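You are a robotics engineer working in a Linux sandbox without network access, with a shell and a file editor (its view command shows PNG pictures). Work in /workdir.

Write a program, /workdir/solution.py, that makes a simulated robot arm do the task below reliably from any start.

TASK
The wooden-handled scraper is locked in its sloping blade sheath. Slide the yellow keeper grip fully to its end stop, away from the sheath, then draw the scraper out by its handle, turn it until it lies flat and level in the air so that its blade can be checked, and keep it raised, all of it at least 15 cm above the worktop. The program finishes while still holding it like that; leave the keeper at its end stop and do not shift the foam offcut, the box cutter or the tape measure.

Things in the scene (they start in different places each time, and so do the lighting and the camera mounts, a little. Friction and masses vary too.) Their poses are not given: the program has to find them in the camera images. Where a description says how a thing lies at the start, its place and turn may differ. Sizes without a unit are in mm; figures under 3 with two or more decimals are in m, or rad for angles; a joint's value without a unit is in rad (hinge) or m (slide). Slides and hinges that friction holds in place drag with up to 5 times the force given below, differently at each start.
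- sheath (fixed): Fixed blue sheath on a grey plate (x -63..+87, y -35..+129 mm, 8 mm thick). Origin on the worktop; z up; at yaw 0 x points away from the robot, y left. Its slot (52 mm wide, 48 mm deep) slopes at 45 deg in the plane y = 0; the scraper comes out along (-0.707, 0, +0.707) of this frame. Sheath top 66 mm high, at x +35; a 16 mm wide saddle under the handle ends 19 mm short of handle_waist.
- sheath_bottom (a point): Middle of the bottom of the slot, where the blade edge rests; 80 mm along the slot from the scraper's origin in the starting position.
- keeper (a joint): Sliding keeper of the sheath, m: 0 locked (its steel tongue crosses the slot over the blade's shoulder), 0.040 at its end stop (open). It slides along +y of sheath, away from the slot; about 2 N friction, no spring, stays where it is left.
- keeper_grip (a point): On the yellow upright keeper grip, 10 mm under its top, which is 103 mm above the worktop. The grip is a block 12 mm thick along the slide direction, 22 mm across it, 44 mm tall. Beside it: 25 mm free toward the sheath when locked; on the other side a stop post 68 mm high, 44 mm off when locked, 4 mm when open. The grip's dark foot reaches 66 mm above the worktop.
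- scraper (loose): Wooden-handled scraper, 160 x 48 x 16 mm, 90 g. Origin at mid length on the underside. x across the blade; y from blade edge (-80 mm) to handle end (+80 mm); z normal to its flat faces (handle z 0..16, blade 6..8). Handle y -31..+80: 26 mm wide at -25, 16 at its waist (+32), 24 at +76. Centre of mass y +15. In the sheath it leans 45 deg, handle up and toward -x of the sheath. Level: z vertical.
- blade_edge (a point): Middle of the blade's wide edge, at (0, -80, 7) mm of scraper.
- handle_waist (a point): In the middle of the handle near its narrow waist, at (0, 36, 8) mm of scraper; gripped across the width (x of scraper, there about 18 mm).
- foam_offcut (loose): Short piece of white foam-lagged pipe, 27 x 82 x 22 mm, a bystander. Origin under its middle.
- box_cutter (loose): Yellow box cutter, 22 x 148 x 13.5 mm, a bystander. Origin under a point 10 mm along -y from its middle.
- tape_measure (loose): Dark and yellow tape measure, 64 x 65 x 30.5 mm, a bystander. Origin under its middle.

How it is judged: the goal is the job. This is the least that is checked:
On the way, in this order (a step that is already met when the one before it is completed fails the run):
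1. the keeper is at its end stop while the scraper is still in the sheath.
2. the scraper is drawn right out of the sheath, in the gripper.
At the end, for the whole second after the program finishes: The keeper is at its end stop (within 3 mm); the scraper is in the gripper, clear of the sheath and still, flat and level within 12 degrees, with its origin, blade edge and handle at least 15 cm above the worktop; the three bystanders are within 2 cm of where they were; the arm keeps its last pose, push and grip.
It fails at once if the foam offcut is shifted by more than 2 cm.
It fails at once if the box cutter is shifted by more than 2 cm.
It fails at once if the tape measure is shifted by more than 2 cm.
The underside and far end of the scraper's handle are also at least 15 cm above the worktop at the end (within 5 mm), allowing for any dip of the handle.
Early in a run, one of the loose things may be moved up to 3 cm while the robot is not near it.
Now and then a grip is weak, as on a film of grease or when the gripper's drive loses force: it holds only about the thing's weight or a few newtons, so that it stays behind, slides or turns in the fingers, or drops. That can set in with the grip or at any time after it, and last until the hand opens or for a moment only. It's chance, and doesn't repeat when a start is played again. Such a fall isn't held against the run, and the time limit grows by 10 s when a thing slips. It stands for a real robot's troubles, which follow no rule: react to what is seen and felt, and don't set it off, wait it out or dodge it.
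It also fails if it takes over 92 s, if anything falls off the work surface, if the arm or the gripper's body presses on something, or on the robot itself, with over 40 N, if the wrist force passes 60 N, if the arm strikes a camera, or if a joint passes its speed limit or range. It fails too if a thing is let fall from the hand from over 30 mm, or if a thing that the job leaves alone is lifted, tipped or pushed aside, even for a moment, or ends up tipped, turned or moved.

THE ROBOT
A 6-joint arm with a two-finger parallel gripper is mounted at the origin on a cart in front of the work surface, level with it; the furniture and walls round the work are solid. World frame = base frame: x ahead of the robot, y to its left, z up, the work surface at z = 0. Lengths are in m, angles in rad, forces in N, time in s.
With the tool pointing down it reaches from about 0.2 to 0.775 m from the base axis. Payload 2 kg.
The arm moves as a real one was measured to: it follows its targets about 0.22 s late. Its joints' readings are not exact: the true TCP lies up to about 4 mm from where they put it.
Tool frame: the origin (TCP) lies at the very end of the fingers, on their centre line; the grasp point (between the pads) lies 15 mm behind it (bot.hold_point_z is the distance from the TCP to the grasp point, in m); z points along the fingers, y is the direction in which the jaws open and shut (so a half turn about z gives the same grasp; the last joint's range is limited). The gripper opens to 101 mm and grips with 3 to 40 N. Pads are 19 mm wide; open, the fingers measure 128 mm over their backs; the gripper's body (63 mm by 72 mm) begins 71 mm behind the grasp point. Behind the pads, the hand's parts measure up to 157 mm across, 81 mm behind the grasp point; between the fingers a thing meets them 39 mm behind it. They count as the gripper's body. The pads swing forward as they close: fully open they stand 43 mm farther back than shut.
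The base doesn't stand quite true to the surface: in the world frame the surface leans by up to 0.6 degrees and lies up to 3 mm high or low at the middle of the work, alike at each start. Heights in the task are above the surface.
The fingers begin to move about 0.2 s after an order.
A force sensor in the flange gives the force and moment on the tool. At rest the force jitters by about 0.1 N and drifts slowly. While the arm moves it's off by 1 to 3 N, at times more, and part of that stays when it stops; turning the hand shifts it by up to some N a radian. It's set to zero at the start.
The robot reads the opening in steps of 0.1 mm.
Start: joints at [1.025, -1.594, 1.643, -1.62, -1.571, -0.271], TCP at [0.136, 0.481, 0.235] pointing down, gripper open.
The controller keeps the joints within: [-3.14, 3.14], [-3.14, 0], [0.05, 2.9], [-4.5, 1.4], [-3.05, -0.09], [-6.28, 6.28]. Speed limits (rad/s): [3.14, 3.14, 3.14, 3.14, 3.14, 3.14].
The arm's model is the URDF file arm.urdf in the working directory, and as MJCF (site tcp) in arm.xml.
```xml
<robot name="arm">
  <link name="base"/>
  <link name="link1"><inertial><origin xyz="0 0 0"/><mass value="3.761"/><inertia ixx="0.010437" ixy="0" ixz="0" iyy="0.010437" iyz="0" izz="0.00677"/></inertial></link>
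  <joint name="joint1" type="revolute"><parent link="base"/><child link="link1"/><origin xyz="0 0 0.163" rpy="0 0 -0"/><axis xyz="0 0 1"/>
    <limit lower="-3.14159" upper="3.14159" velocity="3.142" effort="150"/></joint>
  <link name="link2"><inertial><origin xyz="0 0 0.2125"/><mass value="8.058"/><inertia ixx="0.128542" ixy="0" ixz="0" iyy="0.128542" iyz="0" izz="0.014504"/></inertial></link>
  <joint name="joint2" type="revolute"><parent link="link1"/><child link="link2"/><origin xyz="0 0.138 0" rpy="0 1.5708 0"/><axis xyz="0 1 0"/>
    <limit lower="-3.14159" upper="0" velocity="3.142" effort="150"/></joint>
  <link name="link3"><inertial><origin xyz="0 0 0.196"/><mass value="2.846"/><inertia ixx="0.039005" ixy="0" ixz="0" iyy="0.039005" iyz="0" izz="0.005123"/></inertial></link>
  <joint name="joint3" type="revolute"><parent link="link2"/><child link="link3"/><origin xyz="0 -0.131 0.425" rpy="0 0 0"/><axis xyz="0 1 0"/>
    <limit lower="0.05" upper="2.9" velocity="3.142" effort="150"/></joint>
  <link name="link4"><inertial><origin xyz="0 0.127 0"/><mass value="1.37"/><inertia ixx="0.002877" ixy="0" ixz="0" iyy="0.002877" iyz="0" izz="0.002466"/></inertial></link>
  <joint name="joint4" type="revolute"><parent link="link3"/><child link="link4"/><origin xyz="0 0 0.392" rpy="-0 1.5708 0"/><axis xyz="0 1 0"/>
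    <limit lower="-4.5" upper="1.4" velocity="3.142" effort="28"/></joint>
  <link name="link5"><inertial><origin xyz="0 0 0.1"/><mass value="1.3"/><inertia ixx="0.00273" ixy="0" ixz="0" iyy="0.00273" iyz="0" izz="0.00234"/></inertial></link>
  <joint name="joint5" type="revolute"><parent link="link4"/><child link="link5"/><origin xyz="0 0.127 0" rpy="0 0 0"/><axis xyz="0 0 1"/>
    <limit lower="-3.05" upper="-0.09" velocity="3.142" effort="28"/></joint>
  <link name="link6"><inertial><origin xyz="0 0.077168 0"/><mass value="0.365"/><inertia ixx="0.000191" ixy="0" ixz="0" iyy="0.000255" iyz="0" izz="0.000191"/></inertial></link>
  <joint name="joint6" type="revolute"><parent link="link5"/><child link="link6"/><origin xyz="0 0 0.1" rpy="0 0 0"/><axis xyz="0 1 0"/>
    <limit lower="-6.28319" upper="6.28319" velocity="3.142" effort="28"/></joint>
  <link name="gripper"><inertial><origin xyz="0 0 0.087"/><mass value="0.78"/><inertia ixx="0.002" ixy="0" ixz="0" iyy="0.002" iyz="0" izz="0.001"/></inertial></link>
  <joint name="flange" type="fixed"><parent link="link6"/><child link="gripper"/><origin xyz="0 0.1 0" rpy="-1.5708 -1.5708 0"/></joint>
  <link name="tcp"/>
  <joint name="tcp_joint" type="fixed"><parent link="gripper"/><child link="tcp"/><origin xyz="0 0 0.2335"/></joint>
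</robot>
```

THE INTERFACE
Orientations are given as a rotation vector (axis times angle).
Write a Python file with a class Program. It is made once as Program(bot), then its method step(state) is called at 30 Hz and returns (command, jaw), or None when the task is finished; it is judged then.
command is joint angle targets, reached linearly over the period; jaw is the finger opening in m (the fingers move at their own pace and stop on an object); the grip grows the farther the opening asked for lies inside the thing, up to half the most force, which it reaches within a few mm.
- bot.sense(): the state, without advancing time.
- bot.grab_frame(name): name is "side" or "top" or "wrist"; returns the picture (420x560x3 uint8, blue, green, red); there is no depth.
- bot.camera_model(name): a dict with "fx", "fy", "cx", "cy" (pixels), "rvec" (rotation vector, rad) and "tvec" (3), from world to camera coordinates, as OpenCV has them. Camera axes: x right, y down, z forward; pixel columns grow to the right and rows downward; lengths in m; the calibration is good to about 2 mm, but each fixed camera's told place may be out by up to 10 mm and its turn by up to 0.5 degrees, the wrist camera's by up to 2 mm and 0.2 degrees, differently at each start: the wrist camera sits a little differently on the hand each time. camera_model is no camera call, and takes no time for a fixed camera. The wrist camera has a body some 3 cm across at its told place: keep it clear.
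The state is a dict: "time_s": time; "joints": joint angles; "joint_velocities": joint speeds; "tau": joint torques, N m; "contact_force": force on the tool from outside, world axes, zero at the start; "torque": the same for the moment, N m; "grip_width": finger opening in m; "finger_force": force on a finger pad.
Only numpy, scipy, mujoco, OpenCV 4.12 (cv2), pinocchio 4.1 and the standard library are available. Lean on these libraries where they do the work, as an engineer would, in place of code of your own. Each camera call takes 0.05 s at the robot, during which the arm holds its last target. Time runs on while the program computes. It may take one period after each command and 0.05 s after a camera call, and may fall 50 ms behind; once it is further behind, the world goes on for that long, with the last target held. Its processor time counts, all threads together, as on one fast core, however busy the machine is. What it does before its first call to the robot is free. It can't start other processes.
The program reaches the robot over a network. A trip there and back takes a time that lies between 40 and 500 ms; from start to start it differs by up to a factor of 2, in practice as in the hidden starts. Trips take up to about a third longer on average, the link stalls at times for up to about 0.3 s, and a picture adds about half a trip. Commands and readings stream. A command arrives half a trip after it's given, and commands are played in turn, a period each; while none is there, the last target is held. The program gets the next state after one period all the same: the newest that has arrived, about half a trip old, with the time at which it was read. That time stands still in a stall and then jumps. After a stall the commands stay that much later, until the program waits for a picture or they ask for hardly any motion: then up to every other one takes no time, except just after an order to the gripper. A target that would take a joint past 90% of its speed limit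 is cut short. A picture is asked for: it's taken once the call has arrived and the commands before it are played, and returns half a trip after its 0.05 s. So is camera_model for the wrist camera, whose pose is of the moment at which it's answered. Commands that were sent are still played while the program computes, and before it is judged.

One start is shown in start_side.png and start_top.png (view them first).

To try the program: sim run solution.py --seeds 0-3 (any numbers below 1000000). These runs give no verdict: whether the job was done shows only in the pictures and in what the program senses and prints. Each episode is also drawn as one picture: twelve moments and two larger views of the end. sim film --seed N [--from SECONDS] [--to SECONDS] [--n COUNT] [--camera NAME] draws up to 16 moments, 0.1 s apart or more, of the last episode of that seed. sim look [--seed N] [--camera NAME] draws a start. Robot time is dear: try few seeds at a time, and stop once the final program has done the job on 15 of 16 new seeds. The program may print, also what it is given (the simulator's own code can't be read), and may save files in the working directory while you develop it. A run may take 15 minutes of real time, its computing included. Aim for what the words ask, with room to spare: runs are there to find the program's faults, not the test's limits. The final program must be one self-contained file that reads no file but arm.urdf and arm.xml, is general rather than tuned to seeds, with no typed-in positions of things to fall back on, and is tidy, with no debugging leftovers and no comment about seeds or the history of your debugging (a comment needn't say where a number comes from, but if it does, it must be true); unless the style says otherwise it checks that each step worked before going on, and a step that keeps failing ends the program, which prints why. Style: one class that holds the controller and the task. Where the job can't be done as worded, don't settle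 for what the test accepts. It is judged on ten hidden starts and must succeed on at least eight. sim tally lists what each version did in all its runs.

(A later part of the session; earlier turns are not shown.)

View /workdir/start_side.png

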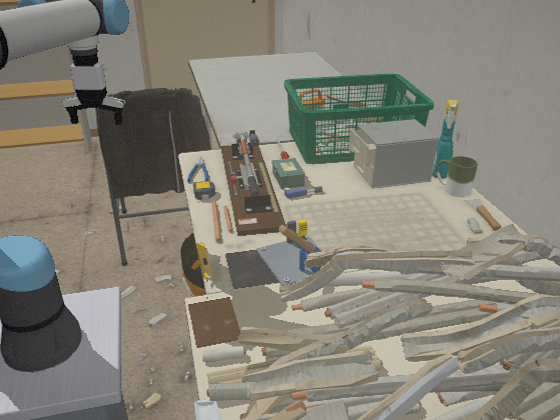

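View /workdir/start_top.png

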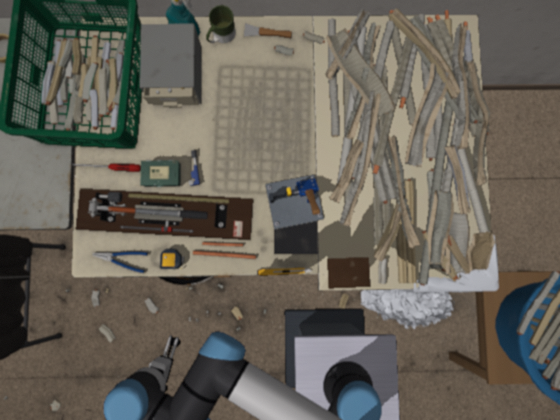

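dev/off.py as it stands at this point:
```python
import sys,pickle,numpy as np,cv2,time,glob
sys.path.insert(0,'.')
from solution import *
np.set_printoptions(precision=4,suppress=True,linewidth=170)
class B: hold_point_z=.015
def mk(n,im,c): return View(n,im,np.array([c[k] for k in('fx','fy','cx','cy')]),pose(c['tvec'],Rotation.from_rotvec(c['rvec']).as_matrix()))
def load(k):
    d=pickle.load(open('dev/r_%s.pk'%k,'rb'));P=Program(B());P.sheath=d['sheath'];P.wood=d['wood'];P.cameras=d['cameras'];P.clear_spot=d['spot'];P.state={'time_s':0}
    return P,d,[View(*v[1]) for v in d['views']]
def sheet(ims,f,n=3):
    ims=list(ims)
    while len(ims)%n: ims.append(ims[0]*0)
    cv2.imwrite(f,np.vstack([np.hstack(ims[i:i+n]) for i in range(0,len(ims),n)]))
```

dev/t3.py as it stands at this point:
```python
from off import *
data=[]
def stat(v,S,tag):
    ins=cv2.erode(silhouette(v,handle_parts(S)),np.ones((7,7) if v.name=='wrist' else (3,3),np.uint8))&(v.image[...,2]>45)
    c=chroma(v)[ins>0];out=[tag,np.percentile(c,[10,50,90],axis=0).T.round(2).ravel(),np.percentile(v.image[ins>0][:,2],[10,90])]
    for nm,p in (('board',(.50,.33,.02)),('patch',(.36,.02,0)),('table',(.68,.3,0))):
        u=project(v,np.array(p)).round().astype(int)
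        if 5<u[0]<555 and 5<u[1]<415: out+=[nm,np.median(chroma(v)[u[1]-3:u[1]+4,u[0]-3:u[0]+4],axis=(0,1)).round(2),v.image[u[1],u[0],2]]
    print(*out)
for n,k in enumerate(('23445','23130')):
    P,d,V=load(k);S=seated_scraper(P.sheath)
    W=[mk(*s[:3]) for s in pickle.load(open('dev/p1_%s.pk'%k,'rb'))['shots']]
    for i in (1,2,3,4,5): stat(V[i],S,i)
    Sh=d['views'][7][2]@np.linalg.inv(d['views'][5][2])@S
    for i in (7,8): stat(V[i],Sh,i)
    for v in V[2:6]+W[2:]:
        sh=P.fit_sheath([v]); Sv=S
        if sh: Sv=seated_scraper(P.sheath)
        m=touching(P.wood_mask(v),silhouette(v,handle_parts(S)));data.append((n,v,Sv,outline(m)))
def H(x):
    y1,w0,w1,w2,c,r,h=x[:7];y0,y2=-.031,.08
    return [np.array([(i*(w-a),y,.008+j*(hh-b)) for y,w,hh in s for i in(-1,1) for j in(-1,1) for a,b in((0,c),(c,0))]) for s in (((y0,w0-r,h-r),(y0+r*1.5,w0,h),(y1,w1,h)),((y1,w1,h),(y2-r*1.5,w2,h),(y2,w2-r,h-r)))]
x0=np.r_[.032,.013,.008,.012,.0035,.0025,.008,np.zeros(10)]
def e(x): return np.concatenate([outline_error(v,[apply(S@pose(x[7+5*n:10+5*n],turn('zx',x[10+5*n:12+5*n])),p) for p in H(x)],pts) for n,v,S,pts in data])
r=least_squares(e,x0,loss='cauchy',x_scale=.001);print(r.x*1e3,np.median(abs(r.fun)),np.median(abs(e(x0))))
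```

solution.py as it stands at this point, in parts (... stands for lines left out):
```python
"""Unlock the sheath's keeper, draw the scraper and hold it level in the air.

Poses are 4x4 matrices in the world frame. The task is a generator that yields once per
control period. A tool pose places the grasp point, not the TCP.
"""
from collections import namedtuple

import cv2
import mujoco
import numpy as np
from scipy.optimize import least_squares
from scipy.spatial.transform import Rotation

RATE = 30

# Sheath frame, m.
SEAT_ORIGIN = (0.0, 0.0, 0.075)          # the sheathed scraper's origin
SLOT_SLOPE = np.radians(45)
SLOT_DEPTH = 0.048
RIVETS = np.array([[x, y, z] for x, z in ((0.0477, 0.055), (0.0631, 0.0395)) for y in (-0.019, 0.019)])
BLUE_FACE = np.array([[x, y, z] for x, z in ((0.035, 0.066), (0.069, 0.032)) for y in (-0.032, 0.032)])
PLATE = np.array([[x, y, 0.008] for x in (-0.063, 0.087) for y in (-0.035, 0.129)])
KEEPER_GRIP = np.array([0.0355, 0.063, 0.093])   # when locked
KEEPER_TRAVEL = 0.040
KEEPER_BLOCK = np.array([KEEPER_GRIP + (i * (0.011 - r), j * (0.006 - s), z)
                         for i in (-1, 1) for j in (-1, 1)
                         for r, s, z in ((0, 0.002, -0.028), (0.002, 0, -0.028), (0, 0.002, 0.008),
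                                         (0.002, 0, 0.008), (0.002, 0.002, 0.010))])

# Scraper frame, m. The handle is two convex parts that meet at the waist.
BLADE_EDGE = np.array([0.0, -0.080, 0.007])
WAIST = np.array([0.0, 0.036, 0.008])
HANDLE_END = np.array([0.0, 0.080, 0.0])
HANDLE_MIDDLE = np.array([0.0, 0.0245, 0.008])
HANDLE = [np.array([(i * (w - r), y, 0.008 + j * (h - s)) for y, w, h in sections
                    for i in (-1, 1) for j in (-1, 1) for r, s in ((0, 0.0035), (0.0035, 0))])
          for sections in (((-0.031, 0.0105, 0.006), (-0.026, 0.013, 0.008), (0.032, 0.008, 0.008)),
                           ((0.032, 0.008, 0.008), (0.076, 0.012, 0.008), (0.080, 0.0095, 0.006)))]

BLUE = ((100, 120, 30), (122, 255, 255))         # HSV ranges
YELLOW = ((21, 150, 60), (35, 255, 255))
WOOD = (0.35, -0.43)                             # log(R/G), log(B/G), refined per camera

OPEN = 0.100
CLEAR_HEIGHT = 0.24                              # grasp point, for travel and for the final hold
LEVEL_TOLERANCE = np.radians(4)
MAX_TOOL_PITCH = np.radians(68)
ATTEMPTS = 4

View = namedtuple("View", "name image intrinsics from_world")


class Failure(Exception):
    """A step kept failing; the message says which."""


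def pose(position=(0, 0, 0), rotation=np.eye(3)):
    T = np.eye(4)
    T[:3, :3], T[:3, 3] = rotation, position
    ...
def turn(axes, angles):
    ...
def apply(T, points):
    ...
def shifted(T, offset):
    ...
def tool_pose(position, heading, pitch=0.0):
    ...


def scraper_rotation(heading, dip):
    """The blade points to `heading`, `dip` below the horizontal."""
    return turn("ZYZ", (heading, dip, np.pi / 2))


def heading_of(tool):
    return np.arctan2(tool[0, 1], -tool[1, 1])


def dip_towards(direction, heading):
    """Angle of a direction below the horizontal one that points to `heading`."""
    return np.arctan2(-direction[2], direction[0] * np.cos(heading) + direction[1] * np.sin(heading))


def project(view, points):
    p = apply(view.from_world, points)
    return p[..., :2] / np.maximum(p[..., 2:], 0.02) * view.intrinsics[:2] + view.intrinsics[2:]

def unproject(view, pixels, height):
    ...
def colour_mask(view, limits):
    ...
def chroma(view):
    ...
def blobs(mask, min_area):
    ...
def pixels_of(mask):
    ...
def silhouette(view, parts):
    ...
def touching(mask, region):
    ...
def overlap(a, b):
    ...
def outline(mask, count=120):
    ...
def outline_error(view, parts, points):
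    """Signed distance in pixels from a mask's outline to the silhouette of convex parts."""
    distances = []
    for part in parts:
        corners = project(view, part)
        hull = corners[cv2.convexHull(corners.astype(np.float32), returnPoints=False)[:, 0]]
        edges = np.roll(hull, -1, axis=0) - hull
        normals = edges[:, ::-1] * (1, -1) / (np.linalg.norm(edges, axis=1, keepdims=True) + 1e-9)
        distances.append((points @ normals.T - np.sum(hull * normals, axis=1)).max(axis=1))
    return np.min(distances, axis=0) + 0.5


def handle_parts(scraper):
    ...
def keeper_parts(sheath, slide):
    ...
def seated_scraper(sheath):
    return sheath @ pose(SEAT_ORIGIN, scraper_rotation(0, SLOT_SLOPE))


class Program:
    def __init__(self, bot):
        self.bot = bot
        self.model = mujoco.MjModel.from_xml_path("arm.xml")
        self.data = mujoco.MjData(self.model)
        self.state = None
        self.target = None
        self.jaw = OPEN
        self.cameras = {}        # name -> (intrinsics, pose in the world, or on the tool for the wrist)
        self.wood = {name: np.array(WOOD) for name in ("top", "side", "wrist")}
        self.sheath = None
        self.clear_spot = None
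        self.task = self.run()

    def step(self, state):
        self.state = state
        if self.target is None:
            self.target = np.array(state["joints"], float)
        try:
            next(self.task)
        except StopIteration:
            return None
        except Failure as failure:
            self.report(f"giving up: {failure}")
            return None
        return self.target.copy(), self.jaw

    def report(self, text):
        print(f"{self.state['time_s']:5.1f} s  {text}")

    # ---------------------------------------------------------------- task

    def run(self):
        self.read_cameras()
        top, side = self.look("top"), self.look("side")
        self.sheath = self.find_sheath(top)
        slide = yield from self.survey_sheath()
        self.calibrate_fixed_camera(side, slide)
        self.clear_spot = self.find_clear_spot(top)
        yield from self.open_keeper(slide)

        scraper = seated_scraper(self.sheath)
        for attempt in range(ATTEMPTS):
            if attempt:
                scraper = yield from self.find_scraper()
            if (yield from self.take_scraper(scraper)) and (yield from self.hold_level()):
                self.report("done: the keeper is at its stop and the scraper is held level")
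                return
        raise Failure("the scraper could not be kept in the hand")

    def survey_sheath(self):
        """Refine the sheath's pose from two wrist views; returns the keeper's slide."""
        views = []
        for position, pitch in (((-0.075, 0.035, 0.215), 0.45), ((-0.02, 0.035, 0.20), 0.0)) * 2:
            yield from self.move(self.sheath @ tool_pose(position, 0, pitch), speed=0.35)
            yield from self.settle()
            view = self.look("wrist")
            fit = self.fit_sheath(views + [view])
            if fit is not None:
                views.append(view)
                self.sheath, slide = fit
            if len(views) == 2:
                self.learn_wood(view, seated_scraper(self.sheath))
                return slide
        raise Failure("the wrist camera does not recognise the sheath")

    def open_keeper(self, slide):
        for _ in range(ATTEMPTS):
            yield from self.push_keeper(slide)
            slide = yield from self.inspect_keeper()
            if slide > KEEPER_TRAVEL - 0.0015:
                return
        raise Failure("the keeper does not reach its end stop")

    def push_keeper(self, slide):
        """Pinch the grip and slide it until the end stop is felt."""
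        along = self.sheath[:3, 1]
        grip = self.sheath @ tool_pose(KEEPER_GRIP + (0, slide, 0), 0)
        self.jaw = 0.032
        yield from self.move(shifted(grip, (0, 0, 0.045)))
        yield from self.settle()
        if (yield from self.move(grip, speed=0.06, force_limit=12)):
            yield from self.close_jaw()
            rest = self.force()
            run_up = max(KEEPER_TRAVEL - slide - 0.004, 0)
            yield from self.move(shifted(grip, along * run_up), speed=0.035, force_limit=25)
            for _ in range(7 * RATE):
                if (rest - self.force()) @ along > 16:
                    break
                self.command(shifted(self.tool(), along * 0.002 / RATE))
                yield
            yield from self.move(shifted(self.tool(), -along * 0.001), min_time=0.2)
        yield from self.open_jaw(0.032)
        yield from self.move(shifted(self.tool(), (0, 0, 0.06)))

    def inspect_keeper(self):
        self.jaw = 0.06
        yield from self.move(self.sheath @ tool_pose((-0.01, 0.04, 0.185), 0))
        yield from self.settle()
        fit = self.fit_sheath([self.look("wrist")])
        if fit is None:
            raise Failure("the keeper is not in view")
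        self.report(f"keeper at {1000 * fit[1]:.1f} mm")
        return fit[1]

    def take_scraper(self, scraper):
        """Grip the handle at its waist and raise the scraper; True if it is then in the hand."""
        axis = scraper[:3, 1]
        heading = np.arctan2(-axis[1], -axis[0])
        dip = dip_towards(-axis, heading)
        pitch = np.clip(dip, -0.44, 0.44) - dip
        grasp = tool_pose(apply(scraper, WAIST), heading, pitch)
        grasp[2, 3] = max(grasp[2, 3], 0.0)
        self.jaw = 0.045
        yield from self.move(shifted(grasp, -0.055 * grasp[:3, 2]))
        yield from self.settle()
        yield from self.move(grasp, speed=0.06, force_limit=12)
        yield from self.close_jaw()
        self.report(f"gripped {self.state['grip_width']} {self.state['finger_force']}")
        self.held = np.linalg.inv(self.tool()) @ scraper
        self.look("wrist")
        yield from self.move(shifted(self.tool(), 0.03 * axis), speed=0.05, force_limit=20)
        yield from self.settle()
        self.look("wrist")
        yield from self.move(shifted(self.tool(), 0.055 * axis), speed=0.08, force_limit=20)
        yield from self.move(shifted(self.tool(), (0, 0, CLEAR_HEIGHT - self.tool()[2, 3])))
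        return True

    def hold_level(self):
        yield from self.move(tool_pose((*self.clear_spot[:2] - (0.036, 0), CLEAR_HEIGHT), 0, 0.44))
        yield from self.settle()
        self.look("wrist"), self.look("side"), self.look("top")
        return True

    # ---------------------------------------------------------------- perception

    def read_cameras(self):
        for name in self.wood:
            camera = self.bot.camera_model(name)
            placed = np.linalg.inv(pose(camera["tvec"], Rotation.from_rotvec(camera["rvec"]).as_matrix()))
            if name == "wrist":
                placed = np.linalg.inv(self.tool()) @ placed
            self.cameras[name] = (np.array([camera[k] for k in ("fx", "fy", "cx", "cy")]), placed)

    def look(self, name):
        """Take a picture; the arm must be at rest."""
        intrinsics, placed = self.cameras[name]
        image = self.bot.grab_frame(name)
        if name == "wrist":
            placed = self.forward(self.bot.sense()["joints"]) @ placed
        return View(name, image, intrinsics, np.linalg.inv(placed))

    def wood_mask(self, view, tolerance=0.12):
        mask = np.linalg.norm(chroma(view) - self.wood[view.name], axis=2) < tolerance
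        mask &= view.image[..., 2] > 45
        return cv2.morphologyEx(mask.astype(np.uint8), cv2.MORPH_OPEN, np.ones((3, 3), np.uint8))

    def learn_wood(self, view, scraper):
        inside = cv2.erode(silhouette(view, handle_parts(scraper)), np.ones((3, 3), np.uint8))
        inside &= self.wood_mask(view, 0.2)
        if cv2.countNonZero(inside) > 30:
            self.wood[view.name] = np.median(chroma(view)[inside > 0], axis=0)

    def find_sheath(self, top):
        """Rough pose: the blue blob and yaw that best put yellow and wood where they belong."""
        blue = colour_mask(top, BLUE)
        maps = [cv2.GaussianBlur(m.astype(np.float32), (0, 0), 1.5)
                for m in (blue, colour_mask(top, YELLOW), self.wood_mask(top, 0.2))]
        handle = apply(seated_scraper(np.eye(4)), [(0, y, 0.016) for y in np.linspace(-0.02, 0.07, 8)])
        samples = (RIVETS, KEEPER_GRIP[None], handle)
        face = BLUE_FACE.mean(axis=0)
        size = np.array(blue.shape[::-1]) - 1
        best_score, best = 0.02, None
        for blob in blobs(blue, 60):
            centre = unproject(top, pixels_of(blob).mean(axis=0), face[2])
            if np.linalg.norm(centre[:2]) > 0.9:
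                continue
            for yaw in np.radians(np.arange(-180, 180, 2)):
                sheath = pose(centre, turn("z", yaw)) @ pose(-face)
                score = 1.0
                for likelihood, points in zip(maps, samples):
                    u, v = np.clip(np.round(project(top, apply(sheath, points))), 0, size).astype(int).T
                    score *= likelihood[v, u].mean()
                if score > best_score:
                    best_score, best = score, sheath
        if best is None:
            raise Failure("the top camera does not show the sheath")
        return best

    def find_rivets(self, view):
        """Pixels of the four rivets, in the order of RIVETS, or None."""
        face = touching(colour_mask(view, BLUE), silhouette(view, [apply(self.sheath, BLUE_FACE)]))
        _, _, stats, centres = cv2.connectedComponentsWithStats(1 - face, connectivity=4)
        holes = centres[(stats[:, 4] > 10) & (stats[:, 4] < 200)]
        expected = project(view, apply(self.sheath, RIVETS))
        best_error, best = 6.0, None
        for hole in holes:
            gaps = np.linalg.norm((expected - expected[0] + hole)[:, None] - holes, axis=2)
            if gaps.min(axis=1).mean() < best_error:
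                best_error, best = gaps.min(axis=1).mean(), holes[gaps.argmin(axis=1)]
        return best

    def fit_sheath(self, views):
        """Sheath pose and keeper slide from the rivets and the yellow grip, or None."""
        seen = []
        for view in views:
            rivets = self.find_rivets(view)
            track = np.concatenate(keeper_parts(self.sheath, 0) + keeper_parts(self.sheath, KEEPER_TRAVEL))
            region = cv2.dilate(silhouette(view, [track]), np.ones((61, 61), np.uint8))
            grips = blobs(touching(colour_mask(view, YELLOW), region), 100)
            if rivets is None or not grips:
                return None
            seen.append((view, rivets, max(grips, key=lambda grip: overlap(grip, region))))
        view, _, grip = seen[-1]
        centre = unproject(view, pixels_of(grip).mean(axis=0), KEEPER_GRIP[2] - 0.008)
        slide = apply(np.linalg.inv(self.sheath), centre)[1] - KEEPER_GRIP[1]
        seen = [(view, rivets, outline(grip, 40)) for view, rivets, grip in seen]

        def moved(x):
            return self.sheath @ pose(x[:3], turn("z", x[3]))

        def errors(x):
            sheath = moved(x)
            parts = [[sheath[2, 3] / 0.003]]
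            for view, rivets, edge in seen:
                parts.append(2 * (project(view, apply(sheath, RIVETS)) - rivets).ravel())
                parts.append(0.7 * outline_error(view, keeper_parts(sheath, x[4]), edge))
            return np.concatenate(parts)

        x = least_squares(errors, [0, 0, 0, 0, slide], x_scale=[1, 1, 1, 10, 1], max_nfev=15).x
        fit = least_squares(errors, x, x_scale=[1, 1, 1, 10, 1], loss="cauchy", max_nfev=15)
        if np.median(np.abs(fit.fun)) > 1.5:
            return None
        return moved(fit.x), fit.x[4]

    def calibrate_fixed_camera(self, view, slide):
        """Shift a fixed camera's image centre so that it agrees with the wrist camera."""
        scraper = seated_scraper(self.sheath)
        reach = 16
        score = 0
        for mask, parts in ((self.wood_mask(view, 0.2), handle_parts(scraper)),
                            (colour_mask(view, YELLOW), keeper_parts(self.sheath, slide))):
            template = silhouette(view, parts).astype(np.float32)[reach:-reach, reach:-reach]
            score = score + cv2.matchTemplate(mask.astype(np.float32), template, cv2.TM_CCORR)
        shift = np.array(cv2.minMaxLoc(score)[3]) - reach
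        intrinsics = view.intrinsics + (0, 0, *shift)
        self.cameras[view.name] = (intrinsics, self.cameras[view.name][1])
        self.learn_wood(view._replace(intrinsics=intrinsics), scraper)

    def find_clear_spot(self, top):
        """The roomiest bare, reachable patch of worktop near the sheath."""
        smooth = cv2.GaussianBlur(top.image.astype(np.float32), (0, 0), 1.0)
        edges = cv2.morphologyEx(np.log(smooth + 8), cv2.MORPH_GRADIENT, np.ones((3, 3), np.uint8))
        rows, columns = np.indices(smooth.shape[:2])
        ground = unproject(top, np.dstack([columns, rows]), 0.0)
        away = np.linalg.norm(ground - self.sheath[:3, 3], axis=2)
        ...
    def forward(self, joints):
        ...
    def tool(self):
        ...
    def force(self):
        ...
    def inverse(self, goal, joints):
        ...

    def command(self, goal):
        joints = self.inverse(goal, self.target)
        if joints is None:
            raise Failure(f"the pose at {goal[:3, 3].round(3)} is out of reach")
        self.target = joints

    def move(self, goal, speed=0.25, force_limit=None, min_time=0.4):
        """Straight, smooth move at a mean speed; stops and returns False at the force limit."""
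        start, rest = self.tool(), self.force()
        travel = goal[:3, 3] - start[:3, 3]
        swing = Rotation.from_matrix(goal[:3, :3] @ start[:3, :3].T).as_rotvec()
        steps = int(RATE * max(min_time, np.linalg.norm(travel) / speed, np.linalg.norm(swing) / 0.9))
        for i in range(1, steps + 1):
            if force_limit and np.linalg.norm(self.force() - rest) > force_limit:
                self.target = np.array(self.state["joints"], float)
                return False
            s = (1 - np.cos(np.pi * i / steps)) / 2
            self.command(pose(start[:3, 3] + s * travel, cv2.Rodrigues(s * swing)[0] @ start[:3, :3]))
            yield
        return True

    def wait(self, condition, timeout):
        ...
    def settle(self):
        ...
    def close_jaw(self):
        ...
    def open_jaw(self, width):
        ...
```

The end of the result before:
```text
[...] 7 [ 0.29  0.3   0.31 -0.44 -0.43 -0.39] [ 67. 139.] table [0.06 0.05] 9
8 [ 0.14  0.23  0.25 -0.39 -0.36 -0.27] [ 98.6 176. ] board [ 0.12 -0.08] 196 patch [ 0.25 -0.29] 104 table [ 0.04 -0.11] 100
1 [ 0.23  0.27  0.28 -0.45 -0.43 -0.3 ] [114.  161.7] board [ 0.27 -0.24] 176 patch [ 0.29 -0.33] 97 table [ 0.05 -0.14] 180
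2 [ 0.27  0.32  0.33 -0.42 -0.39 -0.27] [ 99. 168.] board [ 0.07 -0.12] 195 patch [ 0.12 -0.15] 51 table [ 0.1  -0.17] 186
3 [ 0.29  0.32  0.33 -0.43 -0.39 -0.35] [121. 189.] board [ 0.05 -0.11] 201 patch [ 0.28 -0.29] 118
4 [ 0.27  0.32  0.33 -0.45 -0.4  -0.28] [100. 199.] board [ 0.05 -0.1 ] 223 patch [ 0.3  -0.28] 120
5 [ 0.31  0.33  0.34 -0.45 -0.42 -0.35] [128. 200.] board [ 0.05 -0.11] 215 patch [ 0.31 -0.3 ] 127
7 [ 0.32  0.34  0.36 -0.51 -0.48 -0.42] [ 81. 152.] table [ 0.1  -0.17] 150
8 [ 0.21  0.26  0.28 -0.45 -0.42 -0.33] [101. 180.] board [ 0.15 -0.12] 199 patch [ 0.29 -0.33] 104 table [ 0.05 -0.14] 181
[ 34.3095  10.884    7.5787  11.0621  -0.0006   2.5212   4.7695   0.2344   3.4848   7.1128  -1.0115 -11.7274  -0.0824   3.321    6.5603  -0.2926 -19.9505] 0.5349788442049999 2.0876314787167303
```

```bash
cd /workdir; python - <<'E'
s=open('solution.py').read()
a=s.index("    def wood_mask(");b=s.index("    def learn_wood")
s=s[:a]+'''    def wood_mask(self, view, slack=0.0):
        """Pixels of the handle's hue, which is yellower than the dark wood on the bench."""
        low, high = (self.wood[view.name] + (-0.07 - slack, -0.16 - slack),
                     self.wood[view.name] + (0.07 + slack, 0.07 + slack))
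        mask = cv2.inRange(chroma(view), low, high) & (view.image[..., 2] > 45).astype(np.uint8)
        kernel = np.ones((3, 3), np.uint8)
        return cv2.morphologyEx(cv2.morphologyEx(mask, cv2.MORPH_OPEN, kernel), cv2.MORPH_CLOSE, kernel)

'''+s[b:]
s=s.replace("wood_mask(view, 0.2)","wood_mask(view, 0.06)").replace("wood_mask(top, 0.2)","wood_mask(top, 0.08)").replace("WOOD = (0.35, -0.43)","WOOD = (0.28, -0.40)")
s=s.replace("axis=0)\n\n    def find_sheath","axis=0).astype(float)\n\n    def find_sheath")
open('solution.py','w').write(s)
E
cat > dev/t4.py <<'E'
from off import *
ims=[]
for n,k in enumerate(('23445','23130')):
    P,d,V=load(k);S=seated_scraper(P.sheath);P.wood={a:b.astype(float) for a,b in P.wood.items()}
    W=[mk(*s[:3]) for s in pickle.load(open('dev/p1_%s.pk'%k,'rb'))['shots']]
    for v in (V[2],V[5],W[5],W[6]):
        c=project(v,apply(S,HANDLE_MIDDLE));Z=3 if v is not V[5] else 1.7
        M=np.array([[Z,0,240-Z*c[0]],[0,Z,240-Z*c[1]]]);im=cv2.warpAffine(v.image,M,(480,480),flags=cv2.INTER_CUBIC)
        for p in handle_parts(S):
            cv2.polylines(im,[cv2.convexHull((project(v,p)*Z+M[:,2]).round().astype(np.int32))],True,(0,255,0))
        for u in outline(P.wood_mask(v),9999): cv2.circle(im,(u*Z+M[:,2]).round().astype(int),0,(0,0,255))
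        ims.append(im)
sheet(ims,'dev/v.png',4)
E
python dev/t4.py
```

View /workdir/dev/v.png

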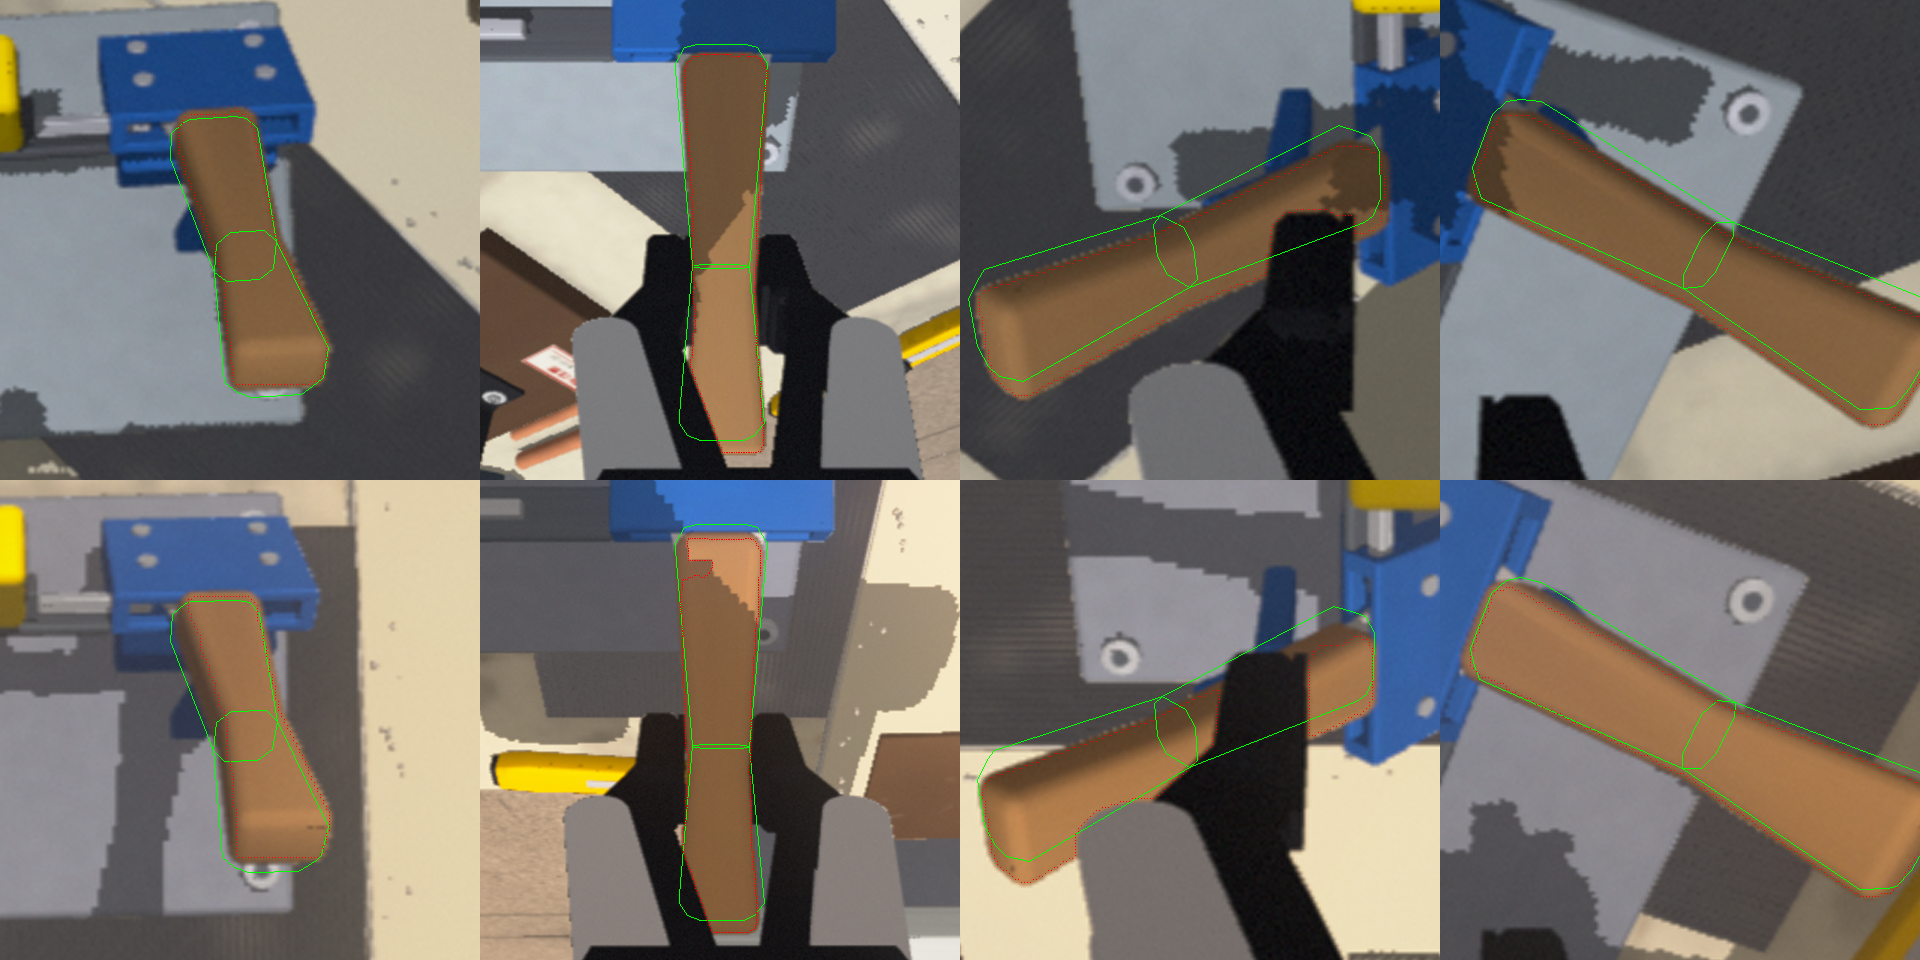

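```bash
cd /workdir; sed -i 's/SEAT_ORIGIN = (0.0, 0.0, 0.075)/SEAT_ORIGIN = (0.0, 0.0, 0.080)/' solution.py; cat > dev/t3.py <<'E'
from off import *
data=[]
for n,k in enumerate(('23445','23130')):
    P,d,V=load(k);S=seated_scraper(P.sheath);P.wood={a:b.astype(float) for a,b in P.wood.items()}
    W=[mk(*s[:3]) for s in pickle.load(open('dev/p1_%s.pk'%k,'rb'))['shots']]
    for v in V[2:6]+W[2:]:
        m=touching(P.wood_mask(v),silhouette(v,handle_parts(S)));data.append((n,v,S,outline(m),len(data)))
def H(x):
    y1,w0,w1,w2,c,r,h,y0,y2=x[:9]
    return [np.array([(i*(w-a),y,.008+j*(hh-b)) for y,w,hh in s for i in(-1,1) for j in(-1,1) for a,b in((0,c),(c,0))]) for s in (((y0,w0-r,h-r),(y0+r,w0,h),(y1,w1,h)),((y1,w1,h),(y2-r,w2,h),(y2,w2-r,h-r)))]
x0=np.r_[.032,.013,.008,.012,.002,.002,.008,-.031,.08,np.zeros(3+2*len(data))]
def e(x): return np.concatenate([outline_error(v,[apply(S@pose(x[9:12]),p) for p in H(x)],pts+x[12+2*i:14+2*i]*1e3) for n,v,S,pts,i in data]+[x[12:]*1500])
r=least_squares(e,x0,loss='cauchy',x_scale=.001,max_nfev=40);print(r.x*1e3,np.median(abs(r.fun)),np.median(abs(e(x0))))
E
python dev/t3.py
```

```text
[-10.9961  10.9513   7.5516  10.9527   2.2661   1.7884   6.8128 -73.7262  34.6774   0.2596  43.9734   2.0849   0.0009  -1.1222  -0.2505  -0.022   -0.2569   0.1061
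  -2.1946   0.7912  -0.3675   0.0099  -0.5167   0.0453  -0.8327  -0.2923  -1.7149  -0.4686   0.6201  -1.4068  -0.7531   0.3371  -0.4223  -1.5977  -1.2093  -0.7082
  -0.6316   0.1669  -0.776   -0.3525   0.7019  -0.2375  -0.8801  -0.3933  -0.7514  -0.3706  -0.8255  -0.5768   0.4181  -1.6583   1.7217   0.6099  -0.4737   0.9417
  -0.7257  -1.7079] 0.4211834162542232 1.8255795398283396
```

```bash
cd /workdir; python - <<'E'
s=open('dev/t3.py').read()
s=s.replace("y1,w0,w1,w2,c,r,h,y0,y2=x[:9]","y1,w0,w1,w2,c,r,h=x[:7];y0,y2=-.031,.08").replace(",-.031,.08,np.zeros",",0,0,np.zeros").replace("x[12+2*i:14+2*i]*1e3)","x[12+2*i:14+2*i]*1e3)+x[7]*1e3").replace("[x[12:]*1500]","[x[12:]*1500,x[8:9]*1e3]")
open('dev/t3.py','w').write(s)
E
python dev/t3.py
```

```text
[32.6294 12.4287  8.8677 12.1611  2.8708  2.3348  8.219   2.0681  0.      0.3552 -0.3328  1.3724 -0.1446 -0.4503 -0.4925  0.0536 -0.5242  0.186  -2.2684  0.0338 -0.5615
 -0.0035 -0.7949 -0.0805 -1.0094 -0.2797 -2.3039 -1.0535  0.8531 -1.3812 -1.0388  0.0379 -0.6579 -0.8112 -1.539  -0.0101 -0.8654  0.2895 -1.0396 -0.3346  1.3656 -1.8363
 -1.3164 -0.4118 -1.079  -0.4911 -1.0538 -0.5796 -0.141  -2.3863  1.9788  0.7209 -0.8073  0.3881 -1.0548 -0.8754] 0.42562001960735607 1.8254775704212989
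```

```bash
cd /workdir; python - <<'E'
s=open('solution.py').read()
def rep(a,b,c=1):
    global s
    assert a in s,a
    s=s.replace(a,b)
def between(a,b,new):
    global s
    i=s.index(a);j=s.index(b,i);s=s[:i]+new+s[j:]
rep("SEAT_ORIGIN = (0.0, 0.0, 0.080)","SEAT_ORIGIN = (0.0, 0.0, 0.081)")
rep("SLOT_DEPTH = 0.048\n","")
between("HANDLE_END =","BLUE = (",'''HANDLE_MIDDLE = np.array([0.0, 0.0245, 0.008])
HANDLE = [np.array([(i * (w - r), y, 0.008 + j * (h - s)) for y, w, h in sections
                    for i in (-1, 1) for j in (-1, 1) for r, s in ((0, 0.0027), (0.0027, 0))])
          for sections in (((-0.031, 0.0098, 0.0056), (-0.0287, 0.012, 0.0078), (0.032, 0.0084, 0.0078)),
                           ((0.032, 0.0084, 0.0078), (0.0777, 0.0118, 0.0078), (0.080, 0.0096, 0.0056)))]

''')
between("OPEN = 0.100","View = ",'''OPEN = 0.100
HANDLE_OPENING = 0.042
CLEAR_HEIGHT = 0.24                              # of the grasp point, for travel and for the final hold
GRASP_SKEW = np.radians(25)                      # most the fingers lean from square to the scraper
MAX_TOOL_PITCH = np.radians(65)
LEVEL_TOLERANCE = np.radians(4)
FIRM_GRIP = 9.0                                  # N on a pad
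ATTEMPTS = 4

''')
rep('''def dip_towards(direction, heading):
    """Angle of a direction below the horizontal one that points to `heading`."""
    return np.arctan2(-direction[2], direction[0] * np.cos(heading) + direction[1] * np.sin(heading))
''','''def heading_and_dip(scraper):
    x, y, z = -scraper[:3, 1]
    return np.arctan2(y, x), np.arctan2(-z, np.hypot(x, y))


def held_pose(angle, grip_y):
    """Scraper in the tool frame: held at `grip_y`, its blade `angle` from the fingers towards the camera."""
    rotation = np.diag([1.0, -1.0, -1.0]) @ scraper_rotation(0, np.pi / 2 - angle)
    return pose(-rotation @ (0, grip_y, WAIST[2]), rotation)


def held_angle(held):
    return np.arctan2(-held[0, 1], -held[2, 1])


def held_at(held):
    """Where along the scraper the pads are."""
    return np.linalg.inv(held)[1, 3]
''')
between("def heading_of(tool)","def heading_and_dip","")
rep('''    return np.min(distances, axis=0) + 0.5''','''    return np.min(distances, axis=0)''')
rep("0.7 * outline_error(view, keeper_parts(sheath, x[4]), edge))","0.7 * (outline_error(view, keeper_parts(sheath, x[4]), edge) + 0.5))")
rep('''        self.clear_spot = None
''','''        self.clear_spot = None
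        self.held = None         # the scraper's pose in the tool frame
''')
between("        scraper = seated_scraper(self.sheath)\n        for attempt","    def survey_sheath",'''        scraper = seated_scraper(self.sheath)
        for attempt in range(ATTEMPTS):
            if attempt:
                scraper = yield from self.recover()
            take = self.draw_scraper if self.is_sheathed(scraper) else self.pick_scraper
            if (yield from take(scraper)) and (yield from self.hold_level()):
                self.report("done: the keeper is at its stop and the scraper is held level")
                return
        raise Failure("the scraper could not be kept in the hand")

''')
between("    def open_keeper","    # ---------------------------------------------------------------- perception",'''    def open_keeper(self, slide):
        for _ in range(ATTEMPTS):
            yield from self.push_keeper(slide)
            slide = yield from self.inspect_keeper()
            if slide > KEEPER_TRAVEL - KEEPER_TOLERANCE:
                return
        raise Failure("the keeper does not reach its end stop")

    def push_keeper(self, slide):
        """Pinch the grip and slide it, creeping the last few mm until the end stop is felt."""
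        along = self.sheath[:3, 1]
        grip = self.sheath @ tool_pose(KEEPER_GRIP + (0, slide, 0), 0)
        self.jaw = 0.032
        yield from self.move(shifted(grip, (0, 0, 0.045)))
        yield from self.settle()
        yield from self.move(grip, speed=0.07)
        yield from self.close_jaw()
        rest = self.force()
        yield from self.move(shifted(grip, along * max(KEEPER_TRAVEL - slide - 0.0025, 0)), speed=0.035)
        for _ in range(4 * RATE):
            if (rest - self.force()) @ along > 15:
                break
            self.command(shifted(self.tool(), along * 0.002 / RATE))
            yield
        yield from self.move(shifted(self.tool(), -along * 0.0015), min_time=0.1)
        yield from self.open_jaw(0.032)
        yield from self.move(shifted(self.tool(), (0, 0, 0.06)))

    def inspect_keeper(self):
        self.jaw = 0.06
        for position in ((0.0, 0.07, 0.19), (-0.03, 0.04, 0.22)):
            yield from self.move(self.sheath @ tool_pose(position, 0))
            yield from self.settle()
            fit = self.fit_sheath([self.look("wrist")])
            if fit is not None:
                self.report(f"keeper at {1000 * fit[1]:.1f} mm")
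                return fit[1]
        raise Failure("the keeper is not in view")

    def is_sheathed(self, scraper):
        edge = apply(np.linalg.inv(seated_scraper(self.sheath)) @ scraper, BLADE_EDGE) - BLADE_EDGE
        return abs(edge[0]) < 0.012 and abs(edge[2]) < 0.012 and edge[1] < 0.045

    def draw_scraper(self, scraper):
        """Grip the handle's waist and pull along the slot; False if the grip does not hold."""
        seat = seated_scraper(self.sheath)
        outward = seat[:3, 1]
        waist = apply(seat, WAIST) + outward * max((scraper[:3, 3] - seat[:3, 3]) @ outward, 0)
        self.held = held_pose(np.pi / 2 - GRASP_SKEW, WAIST[1])
        grasp = pose(waist, seat[:3, :3] @ self.held[:3, :3].T)
        self.jaw = HANDLE_OPENING
        yield from self.move(shifted(grasp, -0.055 * grasp[:3, 2]))
        yield from self.settle()
        yield from self.move(grasp, speed=0.07)
        yield from self.close_jaw()
        if not self.grip_is_firm():
            self.report("no firm grip on the handle")
            return False

        # With the blade still guided by the slot, see whether the scraper follows the hand.
        before = self.handle_in_hand(self.look("wrist"))
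        yield from self.move(shifted(grasp, 0.025 * outward), speed=0.05)
        yield from self.settle()
        after = self.handle_in_hand(self.look("wrist"))
        if not self.grip_is_firm() or overlap(before, after) < 0.85:
            self.report("the scraper does not follow the hand")
            yield from self.move(shifted(grasp, 0.004 * outward), speed=0.05)
            yield from self.settle()
            return False
        if (yield from self.move(shifted(grasp, 0.09 * outward), speed=0.07, carrying=True)):
            yield from self.rise(carrying=True)
        return self.has_scraper()

    def pick_scraper(self, scraper):
        """Take the scraper from where it has come to lie, looking again on the way down."""
        self.jaw = HANDLE_OPENING
        views = []
        for height in (0.13, 0.06):
            grasp = self.grasp_on(scraper)
            yield from self.move(shifted(grasp, -height * grasp[:3, 2]))
            yield from self.settle()
            views.append(self.look("wrist"))
            refined, quality = self.fit_lying_scraper(views, scraper)
            if quality > 0.6:
                scraper = refined
        grasp = self.grasp_on(scraper)
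        self.held = np.linalg.inv(grasp) @ scraper
        yield from self.move(shifted(grasp, -0.03 * grasp[:3, 2]))
        yield from self.move(grasp, speed=0.025, force_limit=10)
        yield from self.close_jaw()
        if not self.grip_is_firm():
            self.report("no firm grip on the handle")
            return False
        yield from self.move(shifted(self.tool(), (0, 0, 0.03)), speed=0.06, carrying=True)
        yield from self.rise(carrying=True)
        return self.has_scraper()

    def grasp_on(self, scraper):
        """A reachable, near upright grasp whose fingertips stay above the handle's underside."""
        heading, dip = heading_and_dip(scraper)
        for pitch in (0.0, 0.3, -0.3, 0.6, -0.6):
            skew = np.clip(dip + pitch, -GRASP_SKEW, GRASP_SKEW)
            height = 0.004 + self.bot.hold_point_z * np.cos(skew) + 0.0095 * abs(np.sin(skew))
            grasp = tool_pose(apply(scraper, (0, WAIST[1] - 0.003, height)), heading, skew - dip)
            if self.inverse(shifted(grasp, -0.14 * grasp[:3, 2]), self.target) is not None:
                return grasp
        raise Failure("the scraper lies out of reach")

    def hold_level(self):
        """Level the scraper over the clear spot; if it will not stay so, lay it down and return False."""
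        position = (*self.clear_spot[:2] - (WAIST[1], 0), CLEAR_HEIGHT)
        for _ in range(3):
            pitch = np.pi / 2 - held_angle(self.held)
            if abs(pitch) > MAX_TOOL_PITCH:
                break
            yield from self.move(tool_pose(position, 0, pitch), speed=0.2, carrying=True)
            yield from self.settle()
            if not self.has_scraper():
                break
            wrist = self.look("wrist")
            seen = self.measure_in_hand(wrist, self.look("side"))
            tilt = np.arccos(abs((self.tool() @ self.held)[2, 2]))
            still = overlap(self.handle_in_hand(wrist), self.handle_in_hand(self.look("wrist"))) > 0.9
            yield from self.settle()
            self.report(f"tilt {np.degrees(tilt):.1f} deg, held at {1000 * held_at(self.held):.0f} mm")
            if not self.grip_is_firm():
                break
            if seen and still and tilt < LEVEL_TOLERANCE:
                return True
        if self.has_scraper():
            self.report("the scraper slips in the fingers: laying it down")
            yield from self.lay_down()
        return False

    def lay_down(self):
        """Rest the blade's edge on the clear spot, then lower the handle in an arc about it."""
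        pitch = np.clip(np.pi / 2 - held_angle(self.held), 0, np.radians(50))
        yield from self.move(tool_pose(self.tool()[:3, 3], 0, pitch), carrying=True)
        yield from self.settle()
        self.measure_in_hand(self.look("wrist"), self.look("side"))
        reach = self.tool()[:3, :3] @ apply(self.held, BLADE_EDGE)
        length, dip = np.hypot(reach[0], reach[2]), np.arctan2(-reach[2], reach[0])
        edge = np.array([self.clear_spot[0] - BLADE_EDGE[1] - 0.02, self.clear_spot[1], 0.003])
        last_dip = np.arcsin(0.024 / length)
        first_dip = max(dip, last_dip)

        def on_arc(s):
            angle = first_dip + s * (last_dip - first_dip)
            position = edge + length * np.array([-np.cos(angle), 0, np.sin(angle)])
            return tool_pose(position, 0, pitch + s * (min(pitch, GRASP_SKEW) - pitch))

        if (yield from self.move(shifted(on_arc(0), (0, 0, 0.025)), speed=0.15, carrying=True)):
            yield from self.move(on_arc(0), speed=0.04)
            yield from self.follow(on_arc, 0.3 + 1.6 * (first_dip - last_dip))
            yield from self.settle()

    def recover(self):
        """Let go, back off, and find the scraper again; the keeper is put right if it was knocked."""
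        self.report("looking for the scraper")
        near = self.forward(self.state["joints"])[:3, 3] * (1, 1, 0)
        yield from self.open_jaw(HANDLE_OPENING)
        if self.tool()[2, 3] < CLEAR_HEIGHT - 0.06:
            yield from self.move(shifted(self.tool(), -0.05 * self.tool()[:3, 2]))
        yield from self.rise()
        self.jaw = OPEN
        for centre in (near, self.sheath[:3, 3], self.clear_spot):
            heading = np.arctan2(centre[1], centre[0])
            views = []
            for offset, pitch in (((-0.19, -0.05, 0.30), 0.6), ((-0.06, 0.05, 0.27), 0.3)):
                position = centre + turn("z", heading) @ offset
                position[:2] *= min(1, 0.76 / np.linalg.norm(position[:2]))
                yield from self.move(tool_pose(position, heading, pitch), speed=0.3)
                yield from self.settle()
                views.append(self.look("wrist"))
            scraper = self.find_scraper(views)
            if scraper is not None:
                fit = self.fit_sheath(views[-1:])
                if fit is not None and fit[1] < KEEPER_TRAVEL - 2 * KEEPER_TOLERANCE:
                    slide = yield from self.inspect_keeper()
                    if slide < KEEPER_TRAVEL - KEEPER_TOLERANCE:
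                        yield from self.open_keeper(slide)
                return scraper
        raise Failure("the scraper cannot be found")

''')
rep("KEEPER_TRAVEL = 0.040\n","KEEPER_TRAVEL = 0.040\nKEEPER_TOLERANCE = 0.002\n")
rep("    def calibrate_fixed_camera",'''    def handle_in_hand(self, wrist):
        """The wood that the wrist camera sees where the held handle should be."""
        scraper = np.linalg.inv(wrist.from_world) @ np.linalg.inv(self.cameras["wrist"][1]) @ self.held
        region = silhouette(wrist, handle_parts(scraper))
        return self.wood_mask(wrist) & cv2.dilate(region, np.ones((61, 9), np.uint8))

    def fit_scraper(self, views, masks, guess, spread):
        """Fit the handle to wood masks. Returns its pose, the overlap and the mean misfit.

        `spread` is how far the guess may be out, in its own frame: three shifts and three turns.
        """
        kernel = np.ones((9, 9), np.uint8)
        masks = [touching(mask, cv2.dilate(silhouette(view, handle_parts(guess)), kernel))
                 for view, mask in zip(views, masks)]
        edges = [outline(mask, 80) for mask in masks]

        def moved(x):
            x = x * spread
            return guess @ pose(WAIST + x[:3], cv2.Rodrigues(x[3:])[0]) @ pose(-WAIST)

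        def errors(x):
            parts = handle_parts(moved(x))
            # A colour mask ends about a pixel and a half inside the true outline.
            return np.concatenate([outline_error(view, parts, edge) + 1.5
                                   for view, edge in zip(views, edges)] + [x])

        x = np.zeros(6)
        for scale in (5.0, 1.0):
            fit = least_squares(errors, x, loss="cauchy", f_scale=scale, max_nfev=10)
            x = fit.x
        return moved(x), self.agreement(views, masks, moved(x)), fit.cost / len(fit.fun)

    @staticmethod
    def agreement(views, masks, scraper):
        """Mean overlap of the handle with wood masks; black pixels may be fingers and do not count."""
        parts = handle_parts(scraper)
        return np.mean([overlap(silhouette(view, parts) & (view.image[..., 2] > 35), mask)
                        for view, mask in zip(views, masks)])

    def measure_in_hand(self, wrist, side):
        """Update the scraper's pose in the hand; False if the pictures do not show it well."""
        tool, views = self.tool(), (wrist, side)
        guesses = [tool @ held_pose(angle, y) for angle in np.radians(np.arange(-70, 131, 10))
                   for y in np.arange(-0.004, 0.08, 0.01)]
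        swept = [np.concatenate([part for guess in guesses[::3] for part in handle_parts(guess)])]
        masks = [self.wood_mask(view, 0.03 * (view is side)) & silhouette(view, swept) for view in views]
        spread = np.array([0.004, 0.02, 0.01, 0.3, 0.01, 0.05])
        scraper, quality, _ = self.fit_scraper(views, masks, tool @ self.held, spread)
        if quality < 0.7:
            guess = max(guesses, key=lambda guess: self.agreement(views, masks, guess))
            other, other_quality, _ = self.fit_scraper(views, masks, guess, spread)
            if other_quality > quality:
                scraper, quality = other, other_quality
        if quality > 0.4:
            self.held = np.linalg.inv(tool) @ scraper
        return quality > 0.4

    def fit_lying_scraper(self, views, guess):
        """Pose and overlap of a scraper near a guess, which may have it the wrong way round."""
        masks = [self.wood_mask(view) for view in views]
        reverse = pose(HANDLE_MIDDLE, turn("z", np.pi)) @ pose(-HANDLE_MIDDLE)
        spread = np.array([0.02, 0.02, 0.03, 0.3, 0.02, 0.3])
        first = self.fit_scraper(views, masks, guess, spread)
        second = self.fit_scraper(views, masks, first[0] @ reverse, spread)
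        return min(first, second, key=lambda fit: fit[2])[:2]

    def find_scraper(self, views):
        """The scraper's pose from two wrist views, in its sheath or anywhere else; None if unseen."""
        masks = [self.wood_mask(view) for view in views]
        seat = seated_scraper(self.sheath)
        scraper, quality, _ = self.fit_scraper(views, masks, seat, np.array([2, 20, 2, 10, 10, 20]) / 1000)
        if quality > 0.65 and self.is_sheathed(scraper):
            return scraper

        # Pair the ends of long wood blobs in the two views, and triangulate them.
        ends = []
        for mask in masks:
            ends.append([])
            for blob in blobs(mask, 250):
                pixels = pixels_of(blob)
                centre = pixels.mean(axis=0)
                axis = np.linalg.eigh(np.cov(pixels.T))[1][:, 1]
                extent = np.percentile((pixels - centre) @ axis, (1, 99))
                ends[-1].append(centre + np.outer(extent, axis))
        matrices = [np.array([[fx, 0, cx], [0, fy, cy], [0, 0, 1]]) @ view.from_world[:3]
                    for view in views for fx, fy, cx, cy in [view.intrinsics]]
        guesses = []
        for first, second, order in product(*ends, (1, -1)):
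            points = cv2.triangulatePoints(*matrices, first.T, second[::order].T)
            a, b = (points[:3] / points[3]).T
            if 0.06 < np.linalg.norm(b - a) < 0.15 and -0.02 < (a + b)[2] / 2 < 0.15:
                x, y, z = b - a
                rotation = scraper_rotation(np.arctan2(y, x), np.arctan2(-z, np.hypot(x, y)))
                guesses.append(pose((a + b) / 2, rotation) @ pose(-HANDLE_MIDDLE))
        guesses.sort(key=lambda guess: -self.agreement(views, masks, guess))
        fits = [self.fit_lying_scraper(views, guess) for guess in guesses[:3]]
        scraper, quality = max(fits, key=lambda fit: fit[1], default=(None, 0))
        return scraper if quality > 0.55 else None

    def calibrate_fixed_camera''')
rep("from collections import namedtuple\n","from collections import namedtuple\nfrom itertools import product\n")
between("    def move(self","    def wait(",'''    def has_scraper(self):
        return self.state["grip_width"] > 0.008

    def grip_is_firm(self):
        return 0.012 < self.state["grip_width"] < 0.030 and self.state["finger_force"] > FIRM_GRIP

    def follow(self, path, duration, force_limit=None, carrying=False):
        """Follow path(0..1) smoothly; False if stopped by the force limit or by losing the scraper."""
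        rest = self.force()
        steps = max(int(RATE * duration), 1)
        for i in range(1, steps + 1):
            if force_limit and np.linalg.norm(self.force() - rest) > force_limit:
                self.target = np.array(self.state["joints"], float)
                return False
            if carrying and not self.has_scraper():
                return False
            self.command(path((1 - np.cos(np.pi * i / steps)) / 2))
            yield
        return True

    def move(self, goal, speed=0.25, min_time=0.4, **guards):
        """Straight move at a mean speed."""
        start = self.tool()
        travel = goal[:3, 3] - start[:3, 3]
        swing = Rotation.from_matrix(goal[:3, :3] @ start[:3, :3].T).as_rotvec()
        duration = max(min_time, np.linalg.norm(travel) / speed, np.linalg.norm(swing) / 0.9)

        def line(s):
            return pose(start[:3, 3] + s * travel, cv2.Rodrigues(s * swing)[0] @ start[:3, :3])

        return (yield from self.follow(line, duration, **guards))

    def rise(self, **guards):
        """Go up to the travel height, drawing in if the arm is stretched far out."""
        goal = self.tool()
        goal[2, 3] = max(goal[2, 3], CLEAR_HEIGHT)
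        while self.inverse(goal, self.target) is None and np.linalg.norm(goal[:2, 3]) > 0.5:
            goal[:2, 3] *= 0.95
        yield from self.move(goal, speed=0.18, **guards)

''')
open('solution.py','w').write(s)
E
cat > dev/t5.py <<'E'
from off import *
for k in ('23445','23130'):
    P,d,V=load(k);P.wood={a:b.astype(float) for a,b in P.wood.items()}
    P.target=d['log'][-1][1]
    for g in (held_pose(np.radians(65),.036),held_pose(np.radians(55),.046),held_pose(0,.06)):
        P.held=g;t=time.time();r=P.measure_in_hand(V[7],V[8]);print(r,time.time()-t,np.degrees(held_angle(P.held)),np.linalg.inv(P.held)[:3,3],np.degrees(np.arccos(abs((P.tool()@P.held)[2,2]))))
    print(overlap(P.handle_in_hand(V[5]),P.handle_in_hand(V[6])),overlap(P.handle_in_hand(V[5]),P.handle_in_hand(V[7])))
    t=time.time();S=P.find_scraper(V[2:4]);print(time.time()-t,np.linalg.inv(seated_scraper(P.sheath))@S)
    P.is_sheathed=lambda s:False
    t=time.time();S=P.find_scraper(V[2:4]);print(time.time()-t,np.linalg.inv(seated_scraper(P.sheath))@S)
E
python dev/t5.py
```

```text
True 0.056295156478881836 64.87486313253574 [0.0004 0.0322 0.0051] 6.285474803711092
True 0.05894184112548828 64.85602056709324 [0.0004 0.0322 0.0051] 6.291103827510825
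True 0.05299019813537598 65.132647613829 [0.0006 0.0322 0.0049] 3.9373643007645773
0.9814142277291177 0.9670838153328426
0.04263496398925781 [[ 0.9988  0.0036  0.0491 -0.0006]
 [-0.0035  1.     -0.0023 -0.0019]
 [-0.0491  0.0021  0.9988 -0.0006]
 [ 0.      0.      0.      1.    ]]
0.1123647689819336 [[ 0.9988  0.0037  0.0498 -0.0007]
 [-0.0036  1.     -0.0026 -0.0019]
 [-0.0498  0.0025  0.9988 -0.0006]
 [ 0.      0.      0.      1.    ]]
True 0.045093536376953125 63.86848089210431 [-0.0011  0.0329  0.007 ] 9.402220880992289
True 0.042337656021118164 63.85180017374399 [-0.0011  0.0329  0.007 ] 9.410497666218857
True 0.04122614860534668 63.86553857080088 [-0.0011  0.0329  0.007 ] 9.125098937136611
0.9520099719538797 0.9570443143812709
0.03719949722290039 [[ 0.9803  0.0127  0.197  -0.0028]
 [-0.0095  0.9998 -0.0174 -0.0019]
 [-0.1972  0.0152  0.9803 -0.0004]
 [ 0.      0.      0.      1.    ]]
0.26587462425231934 [[ 0.9804  0.0134  0.1968 -0.0028]
 [-0.0096  0.9998 -0.0198 -0.0019]
 [-0.197   0.0175  0.9802 -0.0004]
 [ 0.      0.      0.      1.    ]]
```

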